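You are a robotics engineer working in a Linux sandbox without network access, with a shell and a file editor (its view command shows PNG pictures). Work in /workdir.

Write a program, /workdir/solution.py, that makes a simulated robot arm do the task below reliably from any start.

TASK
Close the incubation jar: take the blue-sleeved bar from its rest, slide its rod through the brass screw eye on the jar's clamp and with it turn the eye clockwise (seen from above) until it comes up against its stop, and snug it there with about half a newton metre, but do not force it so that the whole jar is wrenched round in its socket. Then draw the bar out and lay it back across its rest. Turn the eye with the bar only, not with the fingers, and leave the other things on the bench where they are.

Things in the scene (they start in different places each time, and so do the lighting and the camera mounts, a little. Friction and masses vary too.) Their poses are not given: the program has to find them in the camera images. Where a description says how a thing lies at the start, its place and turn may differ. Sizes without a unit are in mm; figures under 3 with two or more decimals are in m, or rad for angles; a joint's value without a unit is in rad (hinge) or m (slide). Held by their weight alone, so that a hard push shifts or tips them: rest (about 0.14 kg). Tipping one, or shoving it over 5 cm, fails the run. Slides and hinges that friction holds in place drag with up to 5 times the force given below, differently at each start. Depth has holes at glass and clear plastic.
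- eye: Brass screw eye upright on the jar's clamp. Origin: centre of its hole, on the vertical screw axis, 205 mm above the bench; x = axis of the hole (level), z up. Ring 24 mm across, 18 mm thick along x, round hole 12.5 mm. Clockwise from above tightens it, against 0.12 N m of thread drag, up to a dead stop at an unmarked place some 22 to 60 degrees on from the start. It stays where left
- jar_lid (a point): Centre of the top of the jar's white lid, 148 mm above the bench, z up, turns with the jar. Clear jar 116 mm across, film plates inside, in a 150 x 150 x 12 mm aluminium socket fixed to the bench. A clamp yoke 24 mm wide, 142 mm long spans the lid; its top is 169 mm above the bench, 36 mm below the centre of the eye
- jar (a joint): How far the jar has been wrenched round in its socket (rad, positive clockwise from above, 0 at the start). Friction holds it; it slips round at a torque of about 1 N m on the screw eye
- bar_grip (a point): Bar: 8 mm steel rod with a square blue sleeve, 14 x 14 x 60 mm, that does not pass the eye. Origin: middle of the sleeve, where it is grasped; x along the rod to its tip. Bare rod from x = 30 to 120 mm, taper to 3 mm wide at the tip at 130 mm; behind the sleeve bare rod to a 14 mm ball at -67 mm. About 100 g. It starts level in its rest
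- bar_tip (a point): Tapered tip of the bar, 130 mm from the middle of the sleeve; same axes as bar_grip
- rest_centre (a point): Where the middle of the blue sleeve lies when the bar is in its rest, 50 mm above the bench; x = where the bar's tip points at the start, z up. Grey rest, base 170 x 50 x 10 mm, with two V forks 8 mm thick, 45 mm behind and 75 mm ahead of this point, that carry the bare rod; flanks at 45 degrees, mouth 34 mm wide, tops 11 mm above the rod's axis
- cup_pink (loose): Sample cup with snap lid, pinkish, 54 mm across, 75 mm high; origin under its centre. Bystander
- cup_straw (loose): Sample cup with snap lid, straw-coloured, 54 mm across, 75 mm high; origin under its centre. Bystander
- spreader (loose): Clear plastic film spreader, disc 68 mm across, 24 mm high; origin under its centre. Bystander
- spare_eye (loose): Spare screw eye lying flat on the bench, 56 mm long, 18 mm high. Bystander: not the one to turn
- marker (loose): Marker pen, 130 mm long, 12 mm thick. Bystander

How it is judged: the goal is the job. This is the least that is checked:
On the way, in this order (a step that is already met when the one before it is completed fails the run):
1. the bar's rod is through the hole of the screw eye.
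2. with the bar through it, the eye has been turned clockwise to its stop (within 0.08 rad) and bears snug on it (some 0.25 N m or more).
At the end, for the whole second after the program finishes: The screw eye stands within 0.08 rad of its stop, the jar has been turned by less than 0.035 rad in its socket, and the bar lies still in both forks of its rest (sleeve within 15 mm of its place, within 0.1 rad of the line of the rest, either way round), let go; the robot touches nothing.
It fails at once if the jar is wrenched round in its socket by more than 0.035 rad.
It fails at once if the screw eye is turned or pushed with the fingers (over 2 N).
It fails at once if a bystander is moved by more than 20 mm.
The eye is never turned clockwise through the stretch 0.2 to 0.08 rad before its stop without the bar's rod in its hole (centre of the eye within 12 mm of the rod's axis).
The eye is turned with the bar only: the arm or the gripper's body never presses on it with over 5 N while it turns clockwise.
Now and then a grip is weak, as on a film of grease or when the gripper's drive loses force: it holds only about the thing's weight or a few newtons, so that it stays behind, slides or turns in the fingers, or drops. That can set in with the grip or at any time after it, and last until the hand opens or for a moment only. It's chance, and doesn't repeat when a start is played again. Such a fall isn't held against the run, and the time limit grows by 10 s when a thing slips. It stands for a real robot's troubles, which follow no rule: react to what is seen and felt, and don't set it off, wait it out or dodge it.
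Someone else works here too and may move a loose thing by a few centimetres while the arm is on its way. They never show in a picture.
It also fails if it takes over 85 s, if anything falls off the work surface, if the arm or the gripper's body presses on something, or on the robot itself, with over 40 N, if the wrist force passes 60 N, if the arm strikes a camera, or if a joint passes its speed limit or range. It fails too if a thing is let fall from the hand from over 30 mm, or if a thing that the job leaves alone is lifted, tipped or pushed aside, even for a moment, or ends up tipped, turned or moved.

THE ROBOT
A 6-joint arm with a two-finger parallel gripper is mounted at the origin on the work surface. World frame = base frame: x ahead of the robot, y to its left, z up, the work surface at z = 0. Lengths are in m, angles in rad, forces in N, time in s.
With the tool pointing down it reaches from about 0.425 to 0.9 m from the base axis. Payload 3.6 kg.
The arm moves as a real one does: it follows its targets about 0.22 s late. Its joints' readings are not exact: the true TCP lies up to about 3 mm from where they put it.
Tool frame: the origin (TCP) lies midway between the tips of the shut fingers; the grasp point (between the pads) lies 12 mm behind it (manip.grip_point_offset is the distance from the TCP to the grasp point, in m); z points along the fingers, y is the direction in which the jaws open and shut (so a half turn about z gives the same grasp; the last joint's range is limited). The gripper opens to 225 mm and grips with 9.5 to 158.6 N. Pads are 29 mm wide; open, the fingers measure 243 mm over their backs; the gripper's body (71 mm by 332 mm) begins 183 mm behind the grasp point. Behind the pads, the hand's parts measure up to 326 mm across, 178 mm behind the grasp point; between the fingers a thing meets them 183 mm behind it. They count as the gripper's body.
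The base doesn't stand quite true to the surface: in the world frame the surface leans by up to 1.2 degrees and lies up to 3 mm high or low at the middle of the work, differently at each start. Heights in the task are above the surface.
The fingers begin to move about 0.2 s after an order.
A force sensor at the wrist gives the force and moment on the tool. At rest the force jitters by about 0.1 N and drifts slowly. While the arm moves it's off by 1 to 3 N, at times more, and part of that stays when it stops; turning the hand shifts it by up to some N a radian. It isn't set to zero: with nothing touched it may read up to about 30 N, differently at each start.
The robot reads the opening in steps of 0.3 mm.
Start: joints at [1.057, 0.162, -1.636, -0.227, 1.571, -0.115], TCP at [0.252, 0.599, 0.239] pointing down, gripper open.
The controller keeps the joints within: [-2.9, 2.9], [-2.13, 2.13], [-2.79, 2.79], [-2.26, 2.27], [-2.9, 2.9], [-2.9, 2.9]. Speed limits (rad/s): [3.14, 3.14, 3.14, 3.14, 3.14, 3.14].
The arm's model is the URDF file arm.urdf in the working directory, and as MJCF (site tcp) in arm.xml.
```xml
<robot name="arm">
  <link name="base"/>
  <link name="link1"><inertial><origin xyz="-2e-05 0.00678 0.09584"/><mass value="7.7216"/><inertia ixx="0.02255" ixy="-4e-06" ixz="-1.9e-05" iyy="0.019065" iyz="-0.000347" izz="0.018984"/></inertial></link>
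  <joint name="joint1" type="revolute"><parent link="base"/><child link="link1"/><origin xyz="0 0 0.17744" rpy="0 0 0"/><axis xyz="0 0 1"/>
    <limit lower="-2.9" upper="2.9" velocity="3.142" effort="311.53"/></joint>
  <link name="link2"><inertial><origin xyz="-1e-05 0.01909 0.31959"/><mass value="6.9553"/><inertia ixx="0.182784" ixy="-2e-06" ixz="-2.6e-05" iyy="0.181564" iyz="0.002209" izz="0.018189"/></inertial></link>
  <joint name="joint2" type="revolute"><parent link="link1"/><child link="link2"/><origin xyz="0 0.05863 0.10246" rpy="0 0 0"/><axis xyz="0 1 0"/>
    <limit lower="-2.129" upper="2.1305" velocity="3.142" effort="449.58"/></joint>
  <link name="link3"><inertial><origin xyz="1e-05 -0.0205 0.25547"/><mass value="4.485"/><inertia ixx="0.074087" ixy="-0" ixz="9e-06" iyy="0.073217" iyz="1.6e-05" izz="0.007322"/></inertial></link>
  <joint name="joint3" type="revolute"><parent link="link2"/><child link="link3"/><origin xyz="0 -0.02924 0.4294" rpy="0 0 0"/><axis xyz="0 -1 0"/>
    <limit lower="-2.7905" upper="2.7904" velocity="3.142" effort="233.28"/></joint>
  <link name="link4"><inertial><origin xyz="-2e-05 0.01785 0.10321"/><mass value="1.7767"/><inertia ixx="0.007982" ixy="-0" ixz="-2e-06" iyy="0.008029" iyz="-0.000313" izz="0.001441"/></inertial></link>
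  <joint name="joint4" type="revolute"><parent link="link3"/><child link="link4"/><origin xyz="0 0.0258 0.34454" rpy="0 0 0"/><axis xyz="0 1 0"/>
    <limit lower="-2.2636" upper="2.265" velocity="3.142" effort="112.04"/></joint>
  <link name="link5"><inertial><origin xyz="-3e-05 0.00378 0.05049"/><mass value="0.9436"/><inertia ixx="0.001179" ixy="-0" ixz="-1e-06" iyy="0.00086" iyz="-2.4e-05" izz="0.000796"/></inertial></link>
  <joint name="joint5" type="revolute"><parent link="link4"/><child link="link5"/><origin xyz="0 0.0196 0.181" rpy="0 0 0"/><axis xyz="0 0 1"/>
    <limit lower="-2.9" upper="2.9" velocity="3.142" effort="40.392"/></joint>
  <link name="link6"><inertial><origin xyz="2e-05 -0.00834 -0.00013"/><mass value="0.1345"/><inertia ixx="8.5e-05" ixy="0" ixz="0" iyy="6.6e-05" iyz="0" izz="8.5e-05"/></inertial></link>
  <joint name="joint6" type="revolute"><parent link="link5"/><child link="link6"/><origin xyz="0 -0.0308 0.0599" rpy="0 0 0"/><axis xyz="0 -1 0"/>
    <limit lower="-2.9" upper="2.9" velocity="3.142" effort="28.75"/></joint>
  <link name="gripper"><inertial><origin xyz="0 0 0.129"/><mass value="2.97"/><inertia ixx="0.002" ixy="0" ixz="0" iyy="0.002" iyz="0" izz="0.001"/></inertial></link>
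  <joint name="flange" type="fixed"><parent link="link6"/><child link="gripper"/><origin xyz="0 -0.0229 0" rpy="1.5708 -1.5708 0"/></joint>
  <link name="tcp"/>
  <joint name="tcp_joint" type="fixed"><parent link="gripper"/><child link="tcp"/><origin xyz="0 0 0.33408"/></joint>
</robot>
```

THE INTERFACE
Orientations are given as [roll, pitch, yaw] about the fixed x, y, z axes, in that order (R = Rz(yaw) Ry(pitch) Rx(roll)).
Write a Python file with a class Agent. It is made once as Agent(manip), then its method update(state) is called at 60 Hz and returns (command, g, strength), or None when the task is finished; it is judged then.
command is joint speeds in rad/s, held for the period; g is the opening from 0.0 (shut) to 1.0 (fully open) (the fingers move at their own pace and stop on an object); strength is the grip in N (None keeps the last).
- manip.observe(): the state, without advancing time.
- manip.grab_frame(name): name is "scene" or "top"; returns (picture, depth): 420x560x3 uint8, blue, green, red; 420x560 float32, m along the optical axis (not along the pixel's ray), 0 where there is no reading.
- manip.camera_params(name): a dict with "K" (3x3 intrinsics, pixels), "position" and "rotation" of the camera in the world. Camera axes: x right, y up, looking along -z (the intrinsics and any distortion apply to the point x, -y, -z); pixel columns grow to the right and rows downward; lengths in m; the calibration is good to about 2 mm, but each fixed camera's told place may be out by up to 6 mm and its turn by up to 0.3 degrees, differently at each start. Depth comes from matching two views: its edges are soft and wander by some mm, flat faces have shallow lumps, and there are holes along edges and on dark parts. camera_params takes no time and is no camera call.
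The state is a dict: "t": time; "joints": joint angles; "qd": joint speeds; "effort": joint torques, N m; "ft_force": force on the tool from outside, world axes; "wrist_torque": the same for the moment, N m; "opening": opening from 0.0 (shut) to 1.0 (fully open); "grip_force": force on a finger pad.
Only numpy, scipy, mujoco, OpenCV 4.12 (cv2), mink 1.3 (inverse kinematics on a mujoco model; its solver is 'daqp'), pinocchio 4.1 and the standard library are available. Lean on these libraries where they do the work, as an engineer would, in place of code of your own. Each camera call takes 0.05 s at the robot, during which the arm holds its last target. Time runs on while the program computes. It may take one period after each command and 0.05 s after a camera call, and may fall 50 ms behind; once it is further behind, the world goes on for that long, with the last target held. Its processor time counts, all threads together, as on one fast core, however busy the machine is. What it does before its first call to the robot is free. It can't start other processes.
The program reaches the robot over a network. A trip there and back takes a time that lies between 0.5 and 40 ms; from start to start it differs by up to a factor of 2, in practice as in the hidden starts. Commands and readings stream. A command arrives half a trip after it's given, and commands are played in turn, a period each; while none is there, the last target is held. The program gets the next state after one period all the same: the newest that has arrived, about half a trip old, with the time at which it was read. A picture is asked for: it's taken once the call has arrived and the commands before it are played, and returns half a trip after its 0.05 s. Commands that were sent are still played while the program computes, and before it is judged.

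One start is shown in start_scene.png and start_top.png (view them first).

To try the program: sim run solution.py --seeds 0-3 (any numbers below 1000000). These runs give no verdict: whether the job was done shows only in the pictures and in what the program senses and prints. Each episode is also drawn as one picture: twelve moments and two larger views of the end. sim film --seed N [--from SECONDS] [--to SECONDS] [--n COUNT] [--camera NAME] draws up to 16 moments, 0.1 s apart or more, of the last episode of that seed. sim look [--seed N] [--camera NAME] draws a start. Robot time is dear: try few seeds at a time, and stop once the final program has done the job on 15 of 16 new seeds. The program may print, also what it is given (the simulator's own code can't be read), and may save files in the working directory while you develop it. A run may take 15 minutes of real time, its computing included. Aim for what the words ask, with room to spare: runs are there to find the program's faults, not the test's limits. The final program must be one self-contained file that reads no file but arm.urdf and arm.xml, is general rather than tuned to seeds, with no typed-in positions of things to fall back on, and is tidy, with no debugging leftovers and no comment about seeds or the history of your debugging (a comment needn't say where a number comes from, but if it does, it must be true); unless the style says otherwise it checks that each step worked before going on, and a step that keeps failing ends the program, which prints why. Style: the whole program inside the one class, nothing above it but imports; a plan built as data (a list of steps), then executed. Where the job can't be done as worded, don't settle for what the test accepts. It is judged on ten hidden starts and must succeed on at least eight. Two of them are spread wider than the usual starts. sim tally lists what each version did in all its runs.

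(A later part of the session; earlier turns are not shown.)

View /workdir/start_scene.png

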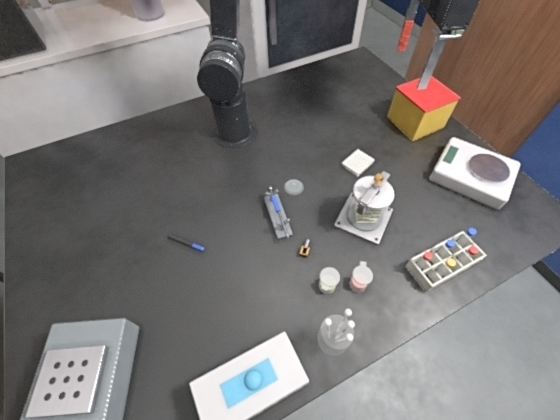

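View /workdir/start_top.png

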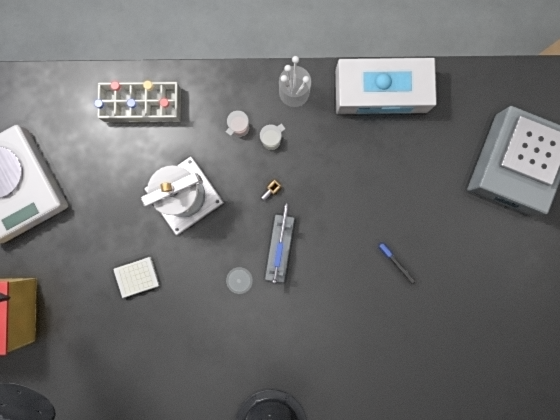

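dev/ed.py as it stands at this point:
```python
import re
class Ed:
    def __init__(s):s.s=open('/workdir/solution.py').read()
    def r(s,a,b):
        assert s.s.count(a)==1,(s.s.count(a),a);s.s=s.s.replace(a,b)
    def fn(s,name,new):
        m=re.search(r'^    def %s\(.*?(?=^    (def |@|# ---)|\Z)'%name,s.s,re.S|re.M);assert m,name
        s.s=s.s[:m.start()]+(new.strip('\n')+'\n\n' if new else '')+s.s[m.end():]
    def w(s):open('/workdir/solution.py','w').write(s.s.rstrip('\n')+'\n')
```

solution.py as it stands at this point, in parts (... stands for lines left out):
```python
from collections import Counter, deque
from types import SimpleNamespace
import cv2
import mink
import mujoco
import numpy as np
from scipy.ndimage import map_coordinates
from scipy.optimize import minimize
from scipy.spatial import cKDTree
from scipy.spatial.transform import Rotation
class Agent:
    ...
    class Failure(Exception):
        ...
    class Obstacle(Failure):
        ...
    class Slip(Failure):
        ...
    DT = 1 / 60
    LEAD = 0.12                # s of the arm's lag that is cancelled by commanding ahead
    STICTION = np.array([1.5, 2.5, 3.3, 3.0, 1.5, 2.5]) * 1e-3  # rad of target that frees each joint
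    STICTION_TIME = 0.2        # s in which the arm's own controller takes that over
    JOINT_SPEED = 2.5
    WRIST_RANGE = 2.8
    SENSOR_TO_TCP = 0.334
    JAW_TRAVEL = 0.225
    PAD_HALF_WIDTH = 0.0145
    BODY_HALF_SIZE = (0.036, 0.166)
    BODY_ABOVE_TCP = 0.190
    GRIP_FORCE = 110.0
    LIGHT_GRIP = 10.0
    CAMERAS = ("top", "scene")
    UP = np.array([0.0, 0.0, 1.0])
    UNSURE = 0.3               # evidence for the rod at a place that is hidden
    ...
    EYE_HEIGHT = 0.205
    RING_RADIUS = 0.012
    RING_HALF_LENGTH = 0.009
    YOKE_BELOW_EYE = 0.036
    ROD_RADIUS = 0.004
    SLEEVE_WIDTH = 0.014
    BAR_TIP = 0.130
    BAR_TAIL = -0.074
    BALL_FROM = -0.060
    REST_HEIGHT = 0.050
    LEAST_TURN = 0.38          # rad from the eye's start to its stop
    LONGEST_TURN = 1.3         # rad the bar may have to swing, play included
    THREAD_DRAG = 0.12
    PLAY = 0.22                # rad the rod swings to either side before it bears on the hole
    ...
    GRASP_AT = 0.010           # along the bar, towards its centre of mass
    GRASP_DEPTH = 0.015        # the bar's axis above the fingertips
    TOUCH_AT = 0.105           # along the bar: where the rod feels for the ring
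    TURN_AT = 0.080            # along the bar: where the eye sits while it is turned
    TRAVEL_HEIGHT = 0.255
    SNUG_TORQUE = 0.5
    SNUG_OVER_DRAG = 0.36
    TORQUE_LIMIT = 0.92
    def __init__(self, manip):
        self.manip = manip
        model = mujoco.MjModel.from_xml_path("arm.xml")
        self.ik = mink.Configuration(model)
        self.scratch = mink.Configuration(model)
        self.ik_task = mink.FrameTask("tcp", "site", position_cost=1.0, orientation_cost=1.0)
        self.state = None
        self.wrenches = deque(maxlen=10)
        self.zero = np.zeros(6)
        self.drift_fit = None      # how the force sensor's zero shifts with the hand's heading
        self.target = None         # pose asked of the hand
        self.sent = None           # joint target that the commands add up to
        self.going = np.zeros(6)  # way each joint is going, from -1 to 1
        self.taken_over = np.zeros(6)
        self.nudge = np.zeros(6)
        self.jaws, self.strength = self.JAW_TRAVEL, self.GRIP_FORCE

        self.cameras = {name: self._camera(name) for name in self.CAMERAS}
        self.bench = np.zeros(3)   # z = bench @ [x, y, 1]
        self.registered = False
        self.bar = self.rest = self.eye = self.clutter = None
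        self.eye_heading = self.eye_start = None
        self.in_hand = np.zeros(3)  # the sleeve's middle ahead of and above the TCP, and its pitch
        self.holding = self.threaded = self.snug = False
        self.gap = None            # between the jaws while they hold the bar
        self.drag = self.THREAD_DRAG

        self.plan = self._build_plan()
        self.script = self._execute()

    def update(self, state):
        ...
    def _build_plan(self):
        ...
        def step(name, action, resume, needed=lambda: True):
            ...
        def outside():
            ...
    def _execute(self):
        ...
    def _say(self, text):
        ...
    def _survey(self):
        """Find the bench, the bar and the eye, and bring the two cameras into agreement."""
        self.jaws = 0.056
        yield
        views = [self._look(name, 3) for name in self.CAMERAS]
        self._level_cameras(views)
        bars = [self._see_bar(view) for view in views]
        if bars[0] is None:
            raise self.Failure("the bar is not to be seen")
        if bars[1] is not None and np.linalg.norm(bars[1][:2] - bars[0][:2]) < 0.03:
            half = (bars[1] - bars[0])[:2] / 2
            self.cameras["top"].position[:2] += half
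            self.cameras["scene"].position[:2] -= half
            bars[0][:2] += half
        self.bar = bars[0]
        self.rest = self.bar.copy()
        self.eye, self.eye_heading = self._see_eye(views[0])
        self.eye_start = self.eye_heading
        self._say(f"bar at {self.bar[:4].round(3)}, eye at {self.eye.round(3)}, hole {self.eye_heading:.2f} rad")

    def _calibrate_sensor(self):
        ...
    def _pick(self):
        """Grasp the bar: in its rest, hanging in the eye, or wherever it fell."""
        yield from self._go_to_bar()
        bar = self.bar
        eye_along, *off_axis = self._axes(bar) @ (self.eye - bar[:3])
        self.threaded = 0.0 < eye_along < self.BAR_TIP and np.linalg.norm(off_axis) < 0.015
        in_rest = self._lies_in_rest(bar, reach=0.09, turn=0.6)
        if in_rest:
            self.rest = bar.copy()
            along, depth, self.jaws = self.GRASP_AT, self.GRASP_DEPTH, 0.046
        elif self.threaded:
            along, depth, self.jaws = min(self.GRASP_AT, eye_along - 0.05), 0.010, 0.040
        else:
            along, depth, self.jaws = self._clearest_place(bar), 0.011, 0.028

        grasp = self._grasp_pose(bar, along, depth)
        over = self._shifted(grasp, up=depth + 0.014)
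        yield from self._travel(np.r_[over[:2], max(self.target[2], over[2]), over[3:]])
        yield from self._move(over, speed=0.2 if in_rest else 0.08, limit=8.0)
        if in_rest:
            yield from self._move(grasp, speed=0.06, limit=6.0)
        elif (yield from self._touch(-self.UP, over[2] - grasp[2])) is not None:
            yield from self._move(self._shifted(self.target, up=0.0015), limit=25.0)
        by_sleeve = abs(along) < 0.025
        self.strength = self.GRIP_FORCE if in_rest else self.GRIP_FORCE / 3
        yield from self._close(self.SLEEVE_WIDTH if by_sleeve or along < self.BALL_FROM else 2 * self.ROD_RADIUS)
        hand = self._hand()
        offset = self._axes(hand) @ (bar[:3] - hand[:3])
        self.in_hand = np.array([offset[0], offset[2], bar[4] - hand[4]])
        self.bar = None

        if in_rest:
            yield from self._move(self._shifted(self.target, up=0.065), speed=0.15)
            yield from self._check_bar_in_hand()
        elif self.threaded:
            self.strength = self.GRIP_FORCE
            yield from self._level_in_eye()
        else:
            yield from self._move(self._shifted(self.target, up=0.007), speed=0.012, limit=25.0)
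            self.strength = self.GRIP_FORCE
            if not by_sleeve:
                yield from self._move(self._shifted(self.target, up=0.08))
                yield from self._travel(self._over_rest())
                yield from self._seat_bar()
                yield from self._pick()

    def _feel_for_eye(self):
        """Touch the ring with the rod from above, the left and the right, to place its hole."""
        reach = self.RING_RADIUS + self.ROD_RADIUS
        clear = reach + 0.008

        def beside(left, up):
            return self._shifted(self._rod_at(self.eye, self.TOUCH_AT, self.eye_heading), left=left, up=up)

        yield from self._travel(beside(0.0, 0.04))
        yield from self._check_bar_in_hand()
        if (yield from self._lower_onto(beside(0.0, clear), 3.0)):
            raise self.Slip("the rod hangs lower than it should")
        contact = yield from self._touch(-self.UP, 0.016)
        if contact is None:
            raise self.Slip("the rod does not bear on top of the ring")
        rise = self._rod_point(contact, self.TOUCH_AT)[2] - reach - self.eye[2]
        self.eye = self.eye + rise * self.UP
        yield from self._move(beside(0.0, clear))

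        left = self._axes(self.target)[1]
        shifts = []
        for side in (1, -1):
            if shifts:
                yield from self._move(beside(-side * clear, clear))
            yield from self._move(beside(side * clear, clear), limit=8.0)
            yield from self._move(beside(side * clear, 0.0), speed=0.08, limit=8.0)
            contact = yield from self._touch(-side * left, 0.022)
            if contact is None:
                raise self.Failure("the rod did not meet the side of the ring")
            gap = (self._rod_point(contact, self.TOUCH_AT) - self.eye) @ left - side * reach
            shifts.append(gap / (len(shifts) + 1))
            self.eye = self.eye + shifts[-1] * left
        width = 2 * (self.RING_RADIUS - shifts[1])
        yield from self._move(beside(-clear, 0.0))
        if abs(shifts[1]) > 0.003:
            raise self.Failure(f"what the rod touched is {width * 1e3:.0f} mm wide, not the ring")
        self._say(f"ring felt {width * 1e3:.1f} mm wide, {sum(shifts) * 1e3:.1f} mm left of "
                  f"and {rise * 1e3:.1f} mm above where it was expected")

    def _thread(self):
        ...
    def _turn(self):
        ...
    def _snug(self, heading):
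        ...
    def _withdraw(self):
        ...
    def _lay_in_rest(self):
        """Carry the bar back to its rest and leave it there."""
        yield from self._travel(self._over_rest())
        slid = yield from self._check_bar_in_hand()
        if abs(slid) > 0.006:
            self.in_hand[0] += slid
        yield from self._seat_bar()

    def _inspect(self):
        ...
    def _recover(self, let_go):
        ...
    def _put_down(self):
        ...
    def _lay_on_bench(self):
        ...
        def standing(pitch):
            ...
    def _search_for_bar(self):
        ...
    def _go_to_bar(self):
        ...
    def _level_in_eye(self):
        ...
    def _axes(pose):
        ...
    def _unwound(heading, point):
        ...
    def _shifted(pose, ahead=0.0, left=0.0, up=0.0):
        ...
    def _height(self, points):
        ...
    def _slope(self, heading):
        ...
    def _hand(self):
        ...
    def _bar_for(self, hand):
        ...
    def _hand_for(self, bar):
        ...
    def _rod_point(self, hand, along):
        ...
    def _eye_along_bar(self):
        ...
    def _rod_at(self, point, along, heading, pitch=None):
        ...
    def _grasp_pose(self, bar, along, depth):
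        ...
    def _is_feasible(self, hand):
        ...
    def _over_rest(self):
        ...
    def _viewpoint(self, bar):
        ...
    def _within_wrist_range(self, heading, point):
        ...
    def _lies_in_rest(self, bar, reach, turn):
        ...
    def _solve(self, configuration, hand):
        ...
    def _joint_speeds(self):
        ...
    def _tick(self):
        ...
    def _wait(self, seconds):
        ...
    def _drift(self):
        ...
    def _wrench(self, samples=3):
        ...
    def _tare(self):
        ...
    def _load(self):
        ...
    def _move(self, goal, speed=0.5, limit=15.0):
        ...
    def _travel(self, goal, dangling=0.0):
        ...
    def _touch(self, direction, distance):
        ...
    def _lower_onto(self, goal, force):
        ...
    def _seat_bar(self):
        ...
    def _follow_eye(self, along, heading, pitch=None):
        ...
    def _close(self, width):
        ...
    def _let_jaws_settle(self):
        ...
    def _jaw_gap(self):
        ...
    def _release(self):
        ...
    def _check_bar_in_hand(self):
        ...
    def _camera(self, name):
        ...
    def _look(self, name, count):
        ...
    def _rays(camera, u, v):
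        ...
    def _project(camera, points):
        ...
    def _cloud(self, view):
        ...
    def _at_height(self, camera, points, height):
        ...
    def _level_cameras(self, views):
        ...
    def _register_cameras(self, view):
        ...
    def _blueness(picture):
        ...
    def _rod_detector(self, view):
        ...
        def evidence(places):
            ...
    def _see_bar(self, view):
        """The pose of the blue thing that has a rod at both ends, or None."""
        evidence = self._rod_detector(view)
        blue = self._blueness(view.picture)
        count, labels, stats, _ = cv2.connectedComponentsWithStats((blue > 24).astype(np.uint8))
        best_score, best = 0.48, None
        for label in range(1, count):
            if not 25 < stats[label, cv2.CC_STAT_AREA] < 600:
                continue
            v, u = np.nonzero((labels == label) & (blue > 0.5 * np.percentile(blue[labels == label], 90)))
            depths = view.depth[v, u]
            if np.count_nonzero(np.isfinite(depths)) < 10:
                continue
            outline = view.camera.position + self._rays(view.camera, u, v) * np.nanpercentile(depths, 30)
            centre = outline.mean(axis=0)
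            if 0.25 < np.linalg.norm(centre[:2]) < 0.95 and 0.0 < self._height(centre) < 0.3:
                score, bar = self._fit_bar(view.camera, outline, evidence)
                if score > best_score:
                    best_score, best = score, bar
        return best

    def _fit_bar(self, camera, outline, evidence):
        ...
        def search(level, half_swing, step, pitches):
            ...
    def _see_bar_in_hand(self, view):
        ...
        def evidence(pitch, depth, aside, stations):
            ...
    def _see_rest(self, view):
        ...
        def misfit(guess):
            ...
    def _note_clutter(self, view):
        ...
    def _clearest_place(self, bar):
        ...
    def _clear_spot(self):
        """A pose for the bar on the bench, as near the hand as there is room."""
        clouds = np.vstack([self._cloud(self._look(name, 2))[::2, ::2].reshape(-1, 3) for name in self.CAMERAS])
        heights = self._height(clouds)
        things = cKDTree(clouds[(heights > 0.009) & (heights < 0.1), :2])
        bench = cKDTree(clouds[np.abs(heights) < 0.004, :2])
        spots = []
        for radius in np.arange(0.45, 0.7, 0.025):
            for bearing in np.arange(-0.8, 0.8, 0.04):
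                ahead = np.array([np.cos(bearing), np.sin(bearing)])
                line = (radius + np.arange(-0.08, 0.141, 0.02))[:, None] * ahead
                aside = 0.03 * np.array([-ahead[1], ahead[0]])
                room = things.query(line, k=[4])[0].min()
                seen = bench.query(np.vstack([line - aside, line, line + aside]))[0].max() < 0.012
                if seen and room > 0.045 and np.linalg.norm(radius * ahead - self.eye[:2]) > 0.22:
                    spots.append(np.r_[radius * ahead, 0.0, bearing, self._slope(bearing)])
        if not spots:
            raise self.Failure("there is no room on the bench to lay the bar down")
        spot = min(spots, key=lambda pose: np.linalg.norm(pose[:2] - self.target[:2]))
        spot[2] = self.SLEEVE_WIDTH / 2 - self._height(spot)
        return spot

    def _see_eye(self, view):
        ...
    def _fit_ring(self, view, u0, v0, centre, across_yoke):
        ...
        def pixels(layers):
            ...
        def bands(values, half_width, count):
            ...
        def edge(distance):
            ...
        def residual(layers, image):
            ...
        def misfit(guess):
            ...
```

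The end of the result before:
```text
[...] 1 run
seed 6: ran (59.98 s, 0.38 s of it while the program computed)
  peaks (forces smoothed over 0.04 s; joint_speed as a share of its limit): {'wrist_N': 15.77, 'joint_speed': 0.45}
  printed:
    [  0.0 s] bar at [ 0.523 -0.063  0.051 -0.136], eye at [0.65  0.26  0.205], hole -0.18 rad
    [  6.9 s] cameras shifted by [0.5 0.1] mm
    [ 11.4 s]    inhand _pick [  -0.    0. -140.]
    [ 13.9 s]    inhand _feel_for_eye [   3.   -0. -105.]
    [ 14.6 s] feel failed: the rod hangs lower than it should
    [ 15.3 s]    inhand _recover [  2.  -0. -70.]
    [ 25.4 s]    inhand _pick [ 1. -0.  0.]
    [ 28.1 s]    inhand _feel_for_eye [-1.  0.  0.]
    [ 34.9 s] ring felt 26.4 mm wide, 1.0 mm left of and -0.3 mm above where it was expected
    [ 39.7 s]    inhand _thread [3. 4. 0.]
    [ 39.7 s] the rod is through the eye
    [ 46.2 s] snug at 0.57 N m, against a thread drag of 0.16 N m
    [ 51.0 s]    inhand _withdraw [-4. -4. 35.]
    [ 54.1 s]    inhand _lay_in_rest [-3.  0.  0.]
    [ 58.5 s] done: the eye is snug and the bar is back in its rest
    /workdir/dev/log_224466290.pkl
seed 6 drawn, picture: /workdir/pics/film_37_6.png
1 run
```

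```bash
cd /workdir/dev; cat > e11.py <<'E'
from ed import Ed
e=Ed()
e.r("""                yield from self._seat_bar()
                yield from self._pick()
""","""                yield from self._seat_bar()
                raise self.Failure("there was no room to grasp the sleeve, so the bar was moved to its rest")
""")
a=e.s.index("        if bars[0] is None:");b=e.s.index("        self.rest = self.bar.copy()\n        self.eye,")
e.s=e.s[:a]+'''        if bars[0] is None and bars[1] is None:
            raise self.Failure("the bar is not to be seen")
        self.bar = bars[1] if bars[0] is None else bars[0]
        if bars[1] is not None and np.linalg.norm(bars[1][:2] - self.bar[:2]) < 0.03:
            half = (bars[1] - self.bar)[:2] / 2
            self.cameras["top"].position[:2] += half
            self.cameras["scene"].position[:2] -= half
            self.bar[:2] += half
        self.overview = views[0]
'''+e.s[b:]
e.r("self.bar = self.rest = self.eye = self.clutter = None","self.overview = self.clutter = None\n        self.bar = self.rest = self.eye = None")
e.r("""        clouds = np.vstack([self._cloud(self._look(name, 2))[::2, ::2].reshape(-1, 3) for name in self.CAMERAS])
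""","""        clouds = np.vstack([self._cloud(view).reshape(-1, 3) for view in (self.overview, self._look("scene", 2))])
""")
e.r("k=[4])","k=[12])")
e.r("bench.query(np.vstack([line - aside, line, line + aside]))[0].max() < 0.012","bench.query(np.vstack([line - aside, line, line + aside]))[0].max() < 0.008")
e.r("if abs(shifts[1]) > 0.003:","if not 0.021 < width < 0.031:")
e.w()
E
python e11.py; cat > eng.py <<'E'
import pickle,glob,numpy as np
for f in sorted(glob.glob('log_*'))[-13:]:
    L=[l for l in pickle.load(open(f,'rb'))[0] if l['tag'].startswith('_turn') and l['ld']]
    if not L:continue
    h=np.array([l['hand'][3] for l in L]);T=np.array([l['ld'][3] for l in L])
    print(f,'bite %.3f total %.3f peak %.2f'%(h[0]-h[np.argmax(T>.09)],h[0]-h[-1],T.max()))
E
python eng.py
cd ..; (sed 's/^        dx, dy, heading = min(fits.*/&\n        b=min(f.fun for f in fits);print("margin %.2f fit %.2f"%(min([f.fun-b for f in fits if abs(np.sin(f.x[2]-heading))>.3]+[9]),b),end=" ")/; s/^                if score > best_score:/                if score>0:print("s%.2f b%d"%(score,blue[v,u].mean()),end=" ")\n&/; s/^        if not spots:/        print("spots",len(spots))\n&/' solution.py; cat <<'E'
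_B=Agent
class Agent(_B):
    def _build_plan(s):return super()._build_plan()[:1]
    def _say(s,x):
        if 'done' in x:s._clear_spot()
        else:print(x,'| rel %.2f dist %.3f'%(s.eye_heading-np.arctan2(s.eye[1],s.eye[0]),np.linalg.norm((s.eye-s.bar)[:2])) if s.eye is not None else '',end=' ')
E
) > dev/survey.py; sim run dev/survey.py --seeds 100-139 2>&1 | grep -v -e drawn -e peaks -e printed | paste - - | sed 's/: ran ([^)]*)//'
```

```text
log_223966756.pkl bite 0.253 total 0.887 peak 0.60
log_223971812.pkl bite 0.261 total 0.742 peak 0.51
log_224105712.pkl bite 0.331 total 0.872 peak 0.51
log_224279055.pkl bite 0.243 total 0.912 peak 0.54
log_224294721.pkl bite 0.293 total 0.757 peak 0.52
log_224304184.pkl bite 0.290 total 1.125 peak 0.51
log_224383906.pkl bite 0.239 total 0.883 peak 0.50
log_224463590.pkl bite 0.241 total 0.879 peak 0.50
log_224466290.pkl bite 0.180 total 0.674 peak 0.59
log_224481756.pkl bite 0.372 total 1.361 peak 0.53
seed 100: stopped at 0.40 s: the program stopped with an error, or used up its computing time (0.4 s)	    Traceback (most recent call last):
      File "/workdir/dev/survey.py", line 116, in update	        next(self.script)
        ~~~~^^^^^^^^^^^^^	      File "/workdir/dev/survey.py", line 151, in _execute
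        yield from step.action()	      File "/workdir/dev/survey.py", line 188, in _survey
        self._say(f"bar at {self.bar[:4].round(3)}, eye at {self.eye.round(3)}, hole {self.eye_heading:.2f} rad")	        ~~~~~~~~~^^^^^^^^^^^^^^^^^^^^^^^^^^^^^^^^^^^^^^^^^^^^^^^^^^^^^^^^^^^^^^^^^^^^^^^^^^^^^^^^^^^^^^^^^^^^^^^^
      File "/workdir/dev/survey.py", line 1114, in _say	        else:print(x,'| rel %.2f dist %.3f'%(s.eye_heading-np.arctan2(s.eye[1],s.eye[0]),np.linalg.norm((s.eye-s.bar)[:2])) if s.eye is not None else '',end=' ')
                                                                                                         ~~~~~^~~~~~	    ValueError: operands could not be broadcast together with shapes (3,) (5,) 
    s0.84 b53 s0.87 b46 margin 0.11 fit 3.33 	seed 101: stopped at 0.37 s: the program stopped with an error, or used up its computing time (0.37 s)
    Traceback (most recent call last):	      File "/workdir/dev/survey.py", line 116, in update
      File "/workdir/dev/survey.py", line 151, in _execute	        yield from step.action()
      File "/workdir/dev/survey.py", line 188, in _survey	        self._say(f"bar at {self.bar[:4].round(3)}, eye at {self.eye.round(3)}, hole {self.eye_heading:.2f} rad")
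        ~~~~~~~~~^^^^^^^^^^^^^^^^^^^^^^^^^^^^^^^^^^^^^^^^^^^^^^^^^^^^^^^^^^^^^^^^^^^^^^^^^^^^^^^^^^^^^^^^^^^^^^^^	      File "/workdir/dev/survey.py", line 1114, in _say
    ValueError: operands could not be broadcast together with shapes (3,) (5,) 	    s0.88 b85 s0.89 b74 margin 0.35 fit 3.69 
seed 102: stopped at 0.39 s: the program stopped with an error, or used up its computing time (0.39 s)	    Traceback (most recent call last):
      File "/workdir/dev/survey.py", line 116, in update	        next(self.script)
        ~~~~^^^^^^^^^^^^^	      File "/workdir/dev/survey.py", line 151, in _execute
        yield from step.action()	      File "/workdir/dev/survey.py", line 188, in _survey
        self._say(f"bar at {self.bar[:4].round(3)}, eye at {self.eye.round(3)}, hole {self.eye_heading:.2f} rad")	        ~~~~~~~~~^^^^^^^^^^^^^^^^^^^^^^^^^^^^^^^^^^^^^^^^^^^^^^^^^^^^^^^^^^^^^^^^^^^^^^^^^^^^^^^^^^^^^^^^^^^^^^^^
      File "/workdir/dev/survey.py", line 1114, in _say	        else:print(x,'| rel %.2f dist %.3f'%(s.eye_heading-np.arctan2(s.eye[1],s.eye[0]),np.linalg.norm((s.eye-s.bar)[:2])) if s.eye is not None else '',end=' ')
                                                                                                         ~~~~~^~~~~~	    ValueError: operands could not be broadcast together with shapes (3,) (5,) 
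    s0.85 b61 s0.87 b75 margin 0.40 fit 3.53 	seed 103: stopped at 0.40 s: the program stopped with an error, or used up its computing time (0.4 s)
    Traceback (most recent call last):	      File "/workdir/dev/survey.py", line 116, in update
      File "/workdir/dev/survey.py", line 151, in _execute	        yield from step.action()
      File "/workdir/dev/survey.py", line 188, in _survey	        self._say(f"bar at {self.bar[:4].round(3)}, eye at {self.eye.round(3)}, hole {self.eye_heading:.2f} rad")
        ~~~~~~~~~^^^^^^^^^^^^^^^^^^^^^^^^^^^^^^^^^^^^^^^^^^^^^^^^^^^^^^^^^^^^^^^^^^^^^^^^^^^^^^^^^^^^^^^^^^^^^^^^	      File "/workdir/dev/survey.py", line 1114, in _say
    ValueError: operands could not be broadcast together with shapes (3,) (5,) 	    s0.76 b83 s0.80 b48 margin 0.27 fit 3.50 
seed 104: stopped at 0.38 s: the program stopped with an error, or used up its computing time (0.38 s)	    Traceback (most recent call last):
      File "/workdir/dev/survey.py", line 116, in update	        next(self.script)
        ~~~~^^^^^^^^^^^^^	      File "/workdir/dev/survey.py", line 151, in _execute
        yield from step.action()	      File "/workdir/dev/survey.py", line 188, in _survey
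        self._say(f"bar at {self.bar[:4].round(3)}, eye at {self.eye.round(3)}, hole {self.eye_heading:.2f} rad")	        ~~~~~~~~~^^^^^^^^^^^^^^^^^^^^^^^^^^^^^^^^^^^^^^^^^^^^^^^^^^^^^^^^^^^^^^^^^^^^^^^^^^^^^^^^^^^^^^^^^^^^^^^^
      File "/workdir/dev/survey.py", line 1114, in _say	        else:print(x,'| rel %.2f dist %.3f'%(s.eye_heading-np.arctan2(s.eye[1],s.eye[0]),np.linalg.norm((s.eye-s.bar)[:2])) if s.eye is not None else '',end=' ')
                                                                                                         ~~~~~^~~~~~	    ValueError: operands could not be broadcast together with shapes (3,) (5,) 
    s0.87 b68 s0.84 b70 margin 0.66 fit 3.37 	seed 105: stopped at 0.37 s: the program stopped with an error, or used up its computing time (0.37 s)
    Traceback (most recent call last):	      File "/workdir/dev/survey.py", line 116, in update
      File "/workdir/dev/survey.py", line 151, in _execute	        yield from step.action()
      File "/workdir/dev/survey.py", line 188, in _survey	        self._say(f"bar at {self.bar[:4].round(3)}, eye at {self.eye.round(3)}, hole {self.eye_heading:.2f} rad")
        ~~~~~~~~~^^^^^^^^^^^^^^^^^^^^^^^^^^^^^^^^^^^^^^^^^^^^^^^^^^^^^^^^^^^^^^^^^^^^^^^^^^^^^^^^^^^^^^^^^^^^^^^^	      File "/workdir/dev/survey.py", line 1114, in _say
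    ValueError: operands could not be broadcast together with shapes (3,) (5,) 	    s0.91 b76 s0.70 b75 margin 0.52 fit 3.52 
seed 106: stopped at 0.37 s: the program stopped with an error, or used up its computing time (0.37 s)	    Traceback (most recent call last):
      File "/workdir/dev/survey.py", line 116, in update	        next(self.script)
        ~~~~^^^^^^^^^^^^^	      File "/workdir/dev/survey.py", line 151, in _execute
        yield from step.action()	      File "/workdir/dev/survey.py", line 188, in _survey
        self._say(f"bar at {self.bar[:4].round(3)}, eye at {self.eye.round(3)}, hole {self.eye_heading:.2f} rad")	        ~~~~~~~~~^^^^^^^^^^^^^^^^^^^^^^^^^^^^^^^^^^^^^^^^^^^^^^^^^^^^^^^^^^^^^^^^^^^^^^^^^^^^^^^^^^^^^^^^^^^^^^^^
      File "/workdir/dev/survey.py", line 1114, in _say	        else:print(x,'| rel %.2f dist %.3f'%(s.eye_heading-np.arctan2(s.eye[1],s.eye[0]),np.linalg.norm((s.eye-s.bar)[:2])) if s.eye is not None else '',end=' ')
                                                                                                         ~~~~~^~~~~~	    ValueError: operands could not be broadcast together with shapes (3,) (5,) 
    s0.88 b63 s0.85 b66 margin 0.38 fit 3.50 	seed 107: stopped at 0.37 s: the program stopped with an error, or used up its computing time (0.37 s)
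    Traceback (most recent call last):	      File "/workdir/dev/survey.py", line 116, in update
      File "/workdir/dev/survey.py", line 151, in _execute	        yield from step.action()
      File "/workdir/dev/survey.py", line 188, in _survey	        self._say(f"bar at {self.bar[:4].round(3)}, eye at {self.eye.round(3)}, hole {self.eye_heading:.2f} rad")
        ~~~~~~~~~^^^^^^^^^^^^^^^^^^^^^^^^^^^^^^^^^^^^^^^^^^^^^^^^^^^^^^^^^^^^^^^^^^^^^^^^^^^^^^^^^^^^^^^^^^^^^^^^	      File "/workdir/dev/survey.py", line 1114, in _say
    ValueError: operands could not be broadcast together with shapes (3,) (5,) 	    s0.85 b85 s0.91 b33 margin 0.54 fit 2.84 
seed 108: stopped at 0.39 s: the program stopped with an error, or used up its computing time (0.39 s)	    Traceback (most recent call last):
      File "/workdir/dev/survey.py", line 116, in update	        next(self.script)
        ~~~~^^^^^^^^^^^^^	      File "/workdir/dev/survey.py", line 151, in _execute
        yield from step.action()	      File "/workdir/dev/survey.py", line 188, in _survey
        self._say(f"bar at {self.bar[:4].round(3)}, eye at {self.eye.round(3)}, hole {self.eye_heading:.2f} rad")	        ~~~~~~~~~^^^^^^^^^^^^^^^^^^^^^^^^^^^^^^^^^^^^^^^^^^^^^^^^^^^^^^^^^^^^^^^^^^^^^^^^^^^^^^^^^^^^^^^^^^^^^^^^
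      File "/workdir/dev/survey.py", line 1114, in _say	        else:print(x,'| rel %.2f dist %.3f'%(s.eye_heading-np.arctan2(s.eye[1],s.eye[0]),np.linalg.norm((s.eye-s.bar)[:2])) if s.eye is not None else '',end=' ')
                                                                                                         ~~~~~^~~~~~	    ValueError: operands could not be broadcast together with shapes (3,) (5,) 
    s0.90 b82 s0.75 b81 margin 0.42 fit 3.17 	seed 109: stopped at 0.38 s: the program stopped with an error, or used up its computing time (0.38 s)
    Traceback (most recent call last):	      File "/workdir/dev/survey.py", line 116, in update
      File "/workdir/dev/survey.py", line 151, in _execute	        yield from step.action()
      File "/workdir/dev/survey.py", line 188, in _survey	        self._say(f"bar at {self.bar[:4].round(3)}, eye at {self.eye.round(3)}, hole {self.eye_heading:.2f} rad")
        ~~~~~~~~~^^^^^^^^^^^^^^^^^^^^^^^^^^^^^^^^^^^^^^^^^^^^^^^^^^^^^^^^^^^^^^^^^^^^^^^^^^^^^^^^^^^^^^^^^^^^^^^^	      File "/workdir/dev/survey.py", line 1114, in _say
    ValueError: operands could not be broadcast together with shapes (3,) (5,) 	    s0.91 b79 s0.90 b70 margin 0.54 fit 3.44 
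seed 110: stopped at 0.39 s: the program stopped with an error, or used up its computing time (0.39 s)	    Traceback (most recent call last):
      File "/workdir/dev/survey.py", line 116, in update	        next(self.script)
        ~~~~^^^^^^^^^^^^^	      File "/workdir/dev/survey.py", line 151, in _execute
        yield from step.action()	      File "/workdir/dev/survey.py", line 188, in _survey
        self._say(f"bar at {self.bar[:4].round(3)}, eye at {self.eye.round(3)}, hole {self.eye_heading:.2f} rad")	        ~~~~~~~~~^^^^^^^^^^^^^^^^^^^^^^^^^^^^^^^^^^^^^^^^^^^^^^^^^^^^^^^^^^^^^^^^^^^^^^^^^^^^^^^^^^^^^^^^^^^^^^^^
      File "/workdir/dev/survey.py", line 1114, in _say	        else:print(x,'| rel %.2f dist %.3f'%(s.eye_heading-np.arctan2(s.eye[1],s.eye[0]),np.linalg.norm((s.eye-s.bar)[:2])) if s.eye is not None else '',end=' ')
                                                                                                         ~~~~~^~~~~~	    ValueError: operands could not be broadcast together with shapes (3,) (5,) 
    s0.92 b79 s0.91 b86 margin 0.61 fit 3.83 	seed 111: stopped at 0.37 s: the program stopped with an error, or used up its computing time (0.37 s)
    Traceback (most recent call last):	      File "/workdir/dev/survey.py", line 116, in update
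      File "/workdir/dev/survey.py", line 151, in _execute	        yield from step.action()
      File "/workdir/dev/survey.py", line 188, in _survey	        self._say(f"bar at {self.bar[:4].round(3)}, eye at {self.eye.round(3)}, hole {self.eye_heading:.2f} rad")
        ~~~~~~~~~^^^^^^^^^^^^^^^^^^^^^^^^^^^^^^^^^^^^^^^^^^^^^^^^^^^^^^^^^^^^^^^^^^^^^^^^^^^^^^^^^^^^^^^^^^^^^^^^	      File "/workdir/dev/survey.py", line 1114, in _say
    ValueError: operands could not be broadcast together with shapes (3,) (5,) 	    s0.91 b77 s0.95 b69 margin 0.41 fit 2.89 
seed 112: stopped at 0.37 s: the program stopped with an error, or used up its computing time (0.37 s)	    Traceback (most recent call last):
      File "/workdir/dev/survey.py", line 116, in update	        next(self.script)
        ~~~~^^^^^^^^^^^^^	      File "/workdir/dev/survey.py", line 151, in _execute
        yield from step.action()	      File "/workdir/dev/survey.py", line 188, in _survey
        self._say(f"bar at {self.bar[:4].round(3)}, eye at {self.eye.round(3)}, hole {self.eye_heading:.2f} rad")	        ~~~~~~~~~^^^^^^^^^^^^^^^^^^^^^^^^^^^^^^^^^^^^^^^^^^^^^^^^^^^^^^^^^^^^^^^^^^^^^^^^^^^^^^^^^^^^^^^^^^^^^^^^
      File "/workdir/dev/survey.py", line 1114, in _say	        else:print(x,'| rel %.2f dist %.3f'%(s.eye_heading-np.arctan2(s.eye[1],s.eye[0]),np.linalg.norm((s.eye-s.bar)[:2])) if s.eye is not None else '',end=' ')
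                                                                                                         ~~~~~^~~~~~	    ValueError: operands could not be broadcast together with shapes (3,) (5,) 
    s0.94 b78 s0.68 b65 margin 0.38 fit 3.16 	seed 113: stopped at 0.37 s: the program stopped with an error, or used up its computing time (0.37 s)
    Traceback (most recent call last):	      File "/workdir/dev/survey.py", line 116, in update
      File "/workdir/dev/survey.py", line 151, in _execute	        yield from step.action()
< truncated lines 112-208 >
...ine 151, in _execute
        yield from step.action()	      File "/workdir/dev/survey.py", line 188, in _survey
        self._say(f"bar at {self.bar[:4].round(3)}, eye at {self.eye.round(3)}, hole {self.eye_heading:.2f} rad")	        ~~~~~~~~~^^^^^^^^^^^^^^^^^^^^^^^^^^^^^^^^^^^^^^^^^^^^^^^^^^^^^^^^^^^^^^^^^^^^^^^^^^^^^^^^^^^^^^^^^^^^^^^^
      File "/workdir/dev/survey.py", line 1114, in _say	        else:print(x,'| rel %.2f dist %.3f'%(s.eye_heading-np.arctan2(s.eye[1],s.eye[0]),np.linalg.norm((s.eye-s.bar)[:2])) if s.eye is not None else '',end=' ')
                                                                                                         ~~~~~^~~~~~	    ValueError: operands could not be broadcast together with shapes (3,) (5,) 
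    s0.91 b74 s0.82 b74 margin 0.50 fit 3.01 	seed 127: stopped at 0.38 s: the program stopped with an error, or used up its computing time (0.38 s)
    Traceback (most recent call last):	      File "/workdir/dev/survey.py", line 116, in update
      File "/workdir/dev/survey.py", line 151, in _execute	        yield from step.action()
      File "/workdir/dev/survey.py", line 188, in _survey	        self._say(f"bar at {self.bar[:4].round(3)}, eye at {self.eye.round(3)}, hole {self.eye_heading:.2f} rad")
        ~~~~~~~~~^^^^^^^^^^^^^^^^^^^^^^^^^^^^^^^^^^^^^^^^^^^^^^^^^^^^^^^^^^^^^^^^^^^^^^^^^^^^^^^^^^^^^^^^^^^^^^^^	      File "/workdir/dev/survey.py", line 1114, in _say
    ValueError: operands could not be broadcast together with shapes (3,) (5,) 	    s0.88 b73 s0.82 b68 margin 0.32 fit 3.23 
seed 128: stopped at 0.37 s: the program stopped with an error, or used up its computing time (0.37 s)	    Traceback (most recent call last):
      File "/workdir/dev/survey.py", line 116, in update	        next(self.script)
        ~~~~^^^^^^^^^^^^^	      File "/workdir/dev/survey.py", line 151, in _execute
        yield from step.action()	      File "/workdir/dev/survey.py", line 188, in _survey
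        self._say(f"bar at {self.bar[:4].round(3)}, eye at {self.eye.round(3)}, hole {self.eye_heading:.2f} rad")	        ~~~~~~~~~^^^^^^^^^^^^^^^^^^^^^^^^^^^^^^^^^^^^^^^^^^^^^^^^^^^^^^^^^^^^^^^^^^^^^^^^^^^^^^^^^^^^^^^^^^^^^^^^
      File "/workdir/dev/survey.py", line 1114, in _say	        else:print(x,'| rel %.2f dist %.3f'%(s.eye_heading-np.arctan2(s.eye[1],s.eye[0]),np.linalg.norm((s.eye-s.bar)[:2])) if s.eye is not None else '',end=' ')
                                                                                                         ~~~~~^~~~~~	    ValueError: operands could not be broadcast together with shapes (3,) (5,) 
    s0.91 b78 s0.92 b74 margin 0.68 fit 3.25 	seed 129: stopped at 0.39 s: the program stopped with an error, or used up its computing time (0.39 s)
    Traceback (most recent call last):	      File "/workdir/dev/survey.py", line 116, in update
      File "/workdir/dev/survey.py", line 151, in _execute	        yield from step.action()
      File "/workdir/dev/survey.py", line 188, in _survey	        self._say(f"bar at {self.bar[:4].round(3)}, eye at {self.eye.round(3)}, hole {self.eye_heading:.2f} rad")
        ~~~~~~~~~^^^^^^^^^^^^^^^^^^^^^^^^^^^^^^^^^^^^^^^^^^^^^^^^^^^^^^^^^^^^^^^^^^^^^^^^^^^^^^^^^^^^^^^^^^^^^^^^	      File "/workdir/dev/survey.py", line 1114, in _say
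    ValueError: operands could not be broadcast together with shapes (3,) (5,) 	    s0.92 b79 s0.82 b63 margin 0.36 fit 3.38 
seed 130: stopped at 0.39 s: the program stopped with an error, or used up its computing time (0.39 s)	    Traceback (most recent call last):
      File "/workdir/dev/survey.py", line 116, in update	        next(self.script)
        ~~~~^^^^^^^^^^^^^	      File "/workdir/dev/survey.py", line 151, in _execute
        yield from step.action()	      File "/workdir/dev/survey.py", line 188, in _survey
        self._say(f"bar at {self.bar[:4].round(3)}, eye at {self.eye.round(3)}, hole {self.eye_heading:.2f} rad")	        ~~~~~~~~~^^^^^^^^^^^^^^^^^^^^^^^^^^^^^^^^^^^^^^^^^^^^^^^^^^^^^^^^^^^^^^^^^^^^^^^^^^^^^^^^^^^^^^^^^^^^^^^^
      File "/workdir/dev/survey.py", line 1114, in _say	        else:print(x,'| rel %.2f dist %.3f'%(s.eye_heading-np.arctan2(s.eye[1],s.eye[0]),np.linalg.norm((s.eye-s.bar)[:2])) if s.eye is not None else '',end=' ')
                                                                                                         ~~~~~^~~~~~	    ValueError: operands could not be broadcast together with shapes (3,) (5,) 
    s0.89 b70 s0.91 b58 margin 0.44 fit 3.22 	seed 131: stopped at 0.39 s: the program stopped with an error, or used up its computing time (0.39 s)
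    Traceback (most recent call last):	      File "/workdir/dev/survey.py", line 116, in update
      File "/workdir/dev/survey.py", line 151, in _execute	        yield from step.action()
      File "/workdir/dev/survey.py", line 188, in _survey	        self._say(f"bar at {self.bar[:4].round(3)}, eye at {self.eye.round(3)}, hole {self.eye_heading:.2f} rad")
        ~~~~~~~~~^^^^^^^^^^^^^^^^^^^^^^^^^^^^^^^^^^^^^^^^^^^^^^^^^^^^^^^^^^^^^^^^^^^^^^^^^^^^^^^^^^^^^^^^^^^^^^^^	      File "/workdir/dev/survey.py", line 1114, in _say
    ValueError: operands could not be broadcast together with shapes (3,) (5,) 	    s0.83 b80 s0.82 b63 margin 0.25 fit 3.20 
seed 132: stopped at 0.37 s: the program stopped with an error, or used up its computing time (0.37 s)	    Traceback (most recent call last):
      File "/workdir/dev/survey.py", line 116, in update	        next(self.script)
        ~~~~^^^^^^^^^^^^^	      File "/workdir/dev/survey.py", line 151, in _execute
        yield from step.action()	      File "/workdir/dev/survey.py", line 188, in _survey
        self._say(f"bar at {self.bar[:4].round(3)}, eye at {self.eye.round(3)}, hole {self.eye_heading:.2f} rad")	        ~~~~~~~~~^^^^^^^^^^^^^^^^^^^^^^^^^^^^^^^^^^^^^^^^^^^^^^^^^^^^^^^^^^^^^^^^^^^^^^^^^^^^^^^^^^^^^^^^^^^^^^^^
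      File "/workdir/dev/survey.py", line 1114, in _say	        else:print(x,'| rel %.2f dist %.3f'%(s.eye_heading-np.arctan2(s.eye[1],s.eye[0]),np.linalg.norm((s.eye-s.bar)[:2])) if s.eye is not None else '',end=' ')
                                                                                                         ~~~~~^~~~~~	    ValueError: operands could not be broadcast together with shapes (3,) (5,) 
    s0.88 b66 s0.94 b70 margin 0.44 fit 3.53 	seed 133: stopped at 0.38 s: the program stopped with an error, or used up its computing time (0.38 s)
    Traceback (most recent call last):	      File "/workdir/dev/survey.py", line 116, in update
      File "/workdir/dev/survey.py", line 151, in _execute	        yield from step.action()
      File "/workdir/dev/survey.py", line 188, in _survey	        self._say(f"bar at {self.bar[:4].round(3)}, eye at {self.eye.round(3)}, hole {self.eye_heading:.2f} rad")
        ~~~~~~~~~^^^^^^^^^^^^^^^^^^^^^^^^^^^^^^^^^^^^^^^^^^^^^^^^^^^^^^^^^^^^^^^^^^^^^^^^^^^^^^^^^^^^^^^^^^^^^^^^	      File "/workdir/dev/survey.py", line 1114, in _say
    ValueError: operands could not be broadcast together with shapes (3,) (5,) 	    s0.91 b83 s0.93 b72 margin 0.51 fit 3.10 
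seed 134: stopped at 0.37 s: the program stopped with an error, or used up its computing time (0.37 s)	    Traceback (most recent call last):
      File "/workdir/dev/survey.py", line 116, in update	        next(self.script)
        ~~~~^^^^^^^^^^^^^	      File "/workdir/dev/survey.py", line 151, in _execute
        yield from step.action()	      File "/workdir/dev/survey.py", line 188, in _survey
        self._say(f"bar at {self.bar[:4].round(3)}, eye at {self.eye.round(3)}, hole {self.eye_heading:.2f} rad")	        ~~~~~~~~~^^^^^^^^^^^^^^^^^^^^^^^^^^^^^^^^^^^^^^^^^^^^^^^^^^^^^^^^^^^^^^^^^^^^^^^^^^^^^^^^^^^^^^^^^^^^^^^^
      File "/workdir/dev/survey.py", line 1114, in _say	        else:print(x,'| rel %.2f dist %.3f'%(s.eye_heading-np.arctan2(s.eye[1],s.eye[0]),np.linalg.norm((s.eye-s.bar)[:2])) if s.eye is not None else '',end=' ')
                                                                                                         ~~~~~^~~~~~	    ValueError: operands could not be broadcast together with shapes (3,) (5,) 
    s0.87 b72 s0.88 b78 margin 0.47 fit 3.36 	seed 135: stopped at 0.37 s: the program stopped with an error, or used up its computing time (0.37 s)
    Traceback (most recent call last):	      File "/workdir/dev/survey.py", line 116, in update
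      File "/workdir/dev/survey.py", line 151, in _execute	        yield from step.action()
      File "/workdir/dev/survey.py", line 188, in _survey	        self._say(f"bar at {self.bar[:4].round(3)}, eye at {self.eye.round(3)}, hole {self.eye_heading:.2f} rad")
        ~~~~~~~~~^^^^^^^^^^^^^^^^^^^^^^^^^^^^^^^^^^^^^^^^^^^^^^^^^^^^^^^^^^^^^^^^^^^^^^^^^^^^^^^^^^^^^^^^^^^^^^^^	      File "/workdir/dev/survey.py", line 1114, in _say
    ValueError: operands could not be broadcast together with shapes (3,) (5,) 	    s0.89 b81 s0.90 b65 margin 0.83 fit 2.97 
seed 136: stopped at 0.37 s: the program stopped with an error, or used up its computing time (0.37 s)	    Traceback (most recent call last):
      File "/workdir/dev/survey.py", line 116, in update	        next(self.script)
        ~~~~^^^^^^^^^^^^^	      File "/workdir/dev/survey.py", line 151, in _execute
        yield from step.action()	      File "/workdir/dev/survey.py", line 188, in _survey
        self._say(f"bar at {self.bar[:4].round(3)}, eye at {self.eye.round(3)}, hole {self.eye_heading:.2f} rad")	        ~~~~~~~~~^^^^^^^^^^^^^^^^^^^^^^^^^^^^^^^^^^^^^^^^^^^^^^^^^^^^^^^^^^^^^^^^^^^^^^^^^^^^^^^^^^^^^^^^^^^^^^^^
      File "/workdir/dev/survey.py", line 1114, in _say	        else:print(x,'| rel %.2f dist %.3f'%(s.eye_heading-np.arctan2(s.eye[1],s.eye[0]),np.linalg.norm((s.eye-s.bar)[:2])) if s.eye is not None else '',end=' ')
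                                                                                                         ~~~~~^~~~~~	    ValueError: operands could not be broadcast together with shapes (3,) (5,) 
    s0.92 b77 s0.80 b32 margin 0.13 fit 3.48 	seed 137: stopped at 0.37 s: the program stopped with an error, or used up its computing time (0.37 s)
    Traceback (most recent call last):	      File "/workdir/dev/survey.py", line 116, in update
      File "/workdir/dev/survey.py", line 151, in _execute	        yield from step.action()
      File "/workdir/dev/survey.py", line 188, in _survey	        self._say(f"bar at {self.bar[:4].round(3)}, eye at {self.eye.round(3)}, hole {self.eye_heading:.2f} rad")
        ~~~~~~~~~^^^^^^^^^^^^^^^^^^^^^^^^^^^^^^^^^^^^^^^^^^^^^^^^^^^^^^^^^^^^^^^^^^^^^^^^^^^^^^^^^^^^^^^^^^^^^^^^	      File "/workdir/dev/survey.py", line 1114, in _say
    ValueError: operands could not be broadcast together with shapes (3,) (5,) 	    s0.90 b73 s0.71 b68 margin 0.34 fit 3.06 
seed 138: stopped at 0.38 s: the program stopped with an error, or used up its computing time (0.38 s)	    Traceback (most recent call last):
      File "/workdir/dev/survey.py", line 116, in update	        next(self.script)
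        ~~~~^^^^^^^^^^^^^	      File "/workdir/dev/survey.py", line 151, in _execute
        yield from step.action()	      File "/workdir/dev/survey.py", line 188, in _survey
        self._say(f"bar at {self.bar[:4].round(3)}, eye at {self.eye.round(3)}, hole {self.eye_heading:.2f} rad")	        ~~~~~~~~~^^^^^^^^^^^^^^^^^^^^^^^^^^^^^^^^^^^^^^^^^^^^^^^^^^^^^^^^^^^^^^^^^^^^^^^^^^^^^^^^^^^^^^^^^^^^^^^^
      File "/workdir/dev/survey.py", line 1114, in _say	        else:print(x,'| rel %.2f dist %.3f'%(s.eye_heading-np.arctan2(s.eye[1],s.eye[0]),np.linalg.norm((s.eye-s.bar)[:2])) if s.eye is not None else '',end=' ')
                                                                                                         ~~~~~^~~~~~	    ValueError: operands could not be broadcast together with shapes (3,) (5,) 
    s0.87 b70 s0.67 b82 margin 0.70 fit 2.90 	seed 139: stopped at 0.37 s: the program stopped with an error, or used up its computing time (0.37 s)
    Traceback (most recent call last):	      File "/workdir/dev/survey.py", line 116, in update
      File "/workdir/dev/survey.py", line 151, in _execute	        yield from step.action()
      File "/workdir/dev/survey.py", line 188, in _survey	        self._say(f"bar at {self.bar[:4].round(3)}, eye at {self.eye.round(3)}, hole {self.eye_heading:.2f} rad")
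        ~~~~~~~~~^^^^^^^^^^^^^^^^^^^^^^^^^^^^^^^^^^^^^^^^^^^^^^^^^^^^^^^^^^^^^^^^^^^^^^^^^^^^^^^^^^^^^^^^^^^^^^^^	      File "/workdir/dev/survey.py", line 1114, in _say
    ValueError: operands could not be broadcast together with shapes (3,) (5,) 	    s0.86 b83 s0.80 b74 margin 0.28 fit 3.29 
40 run
```

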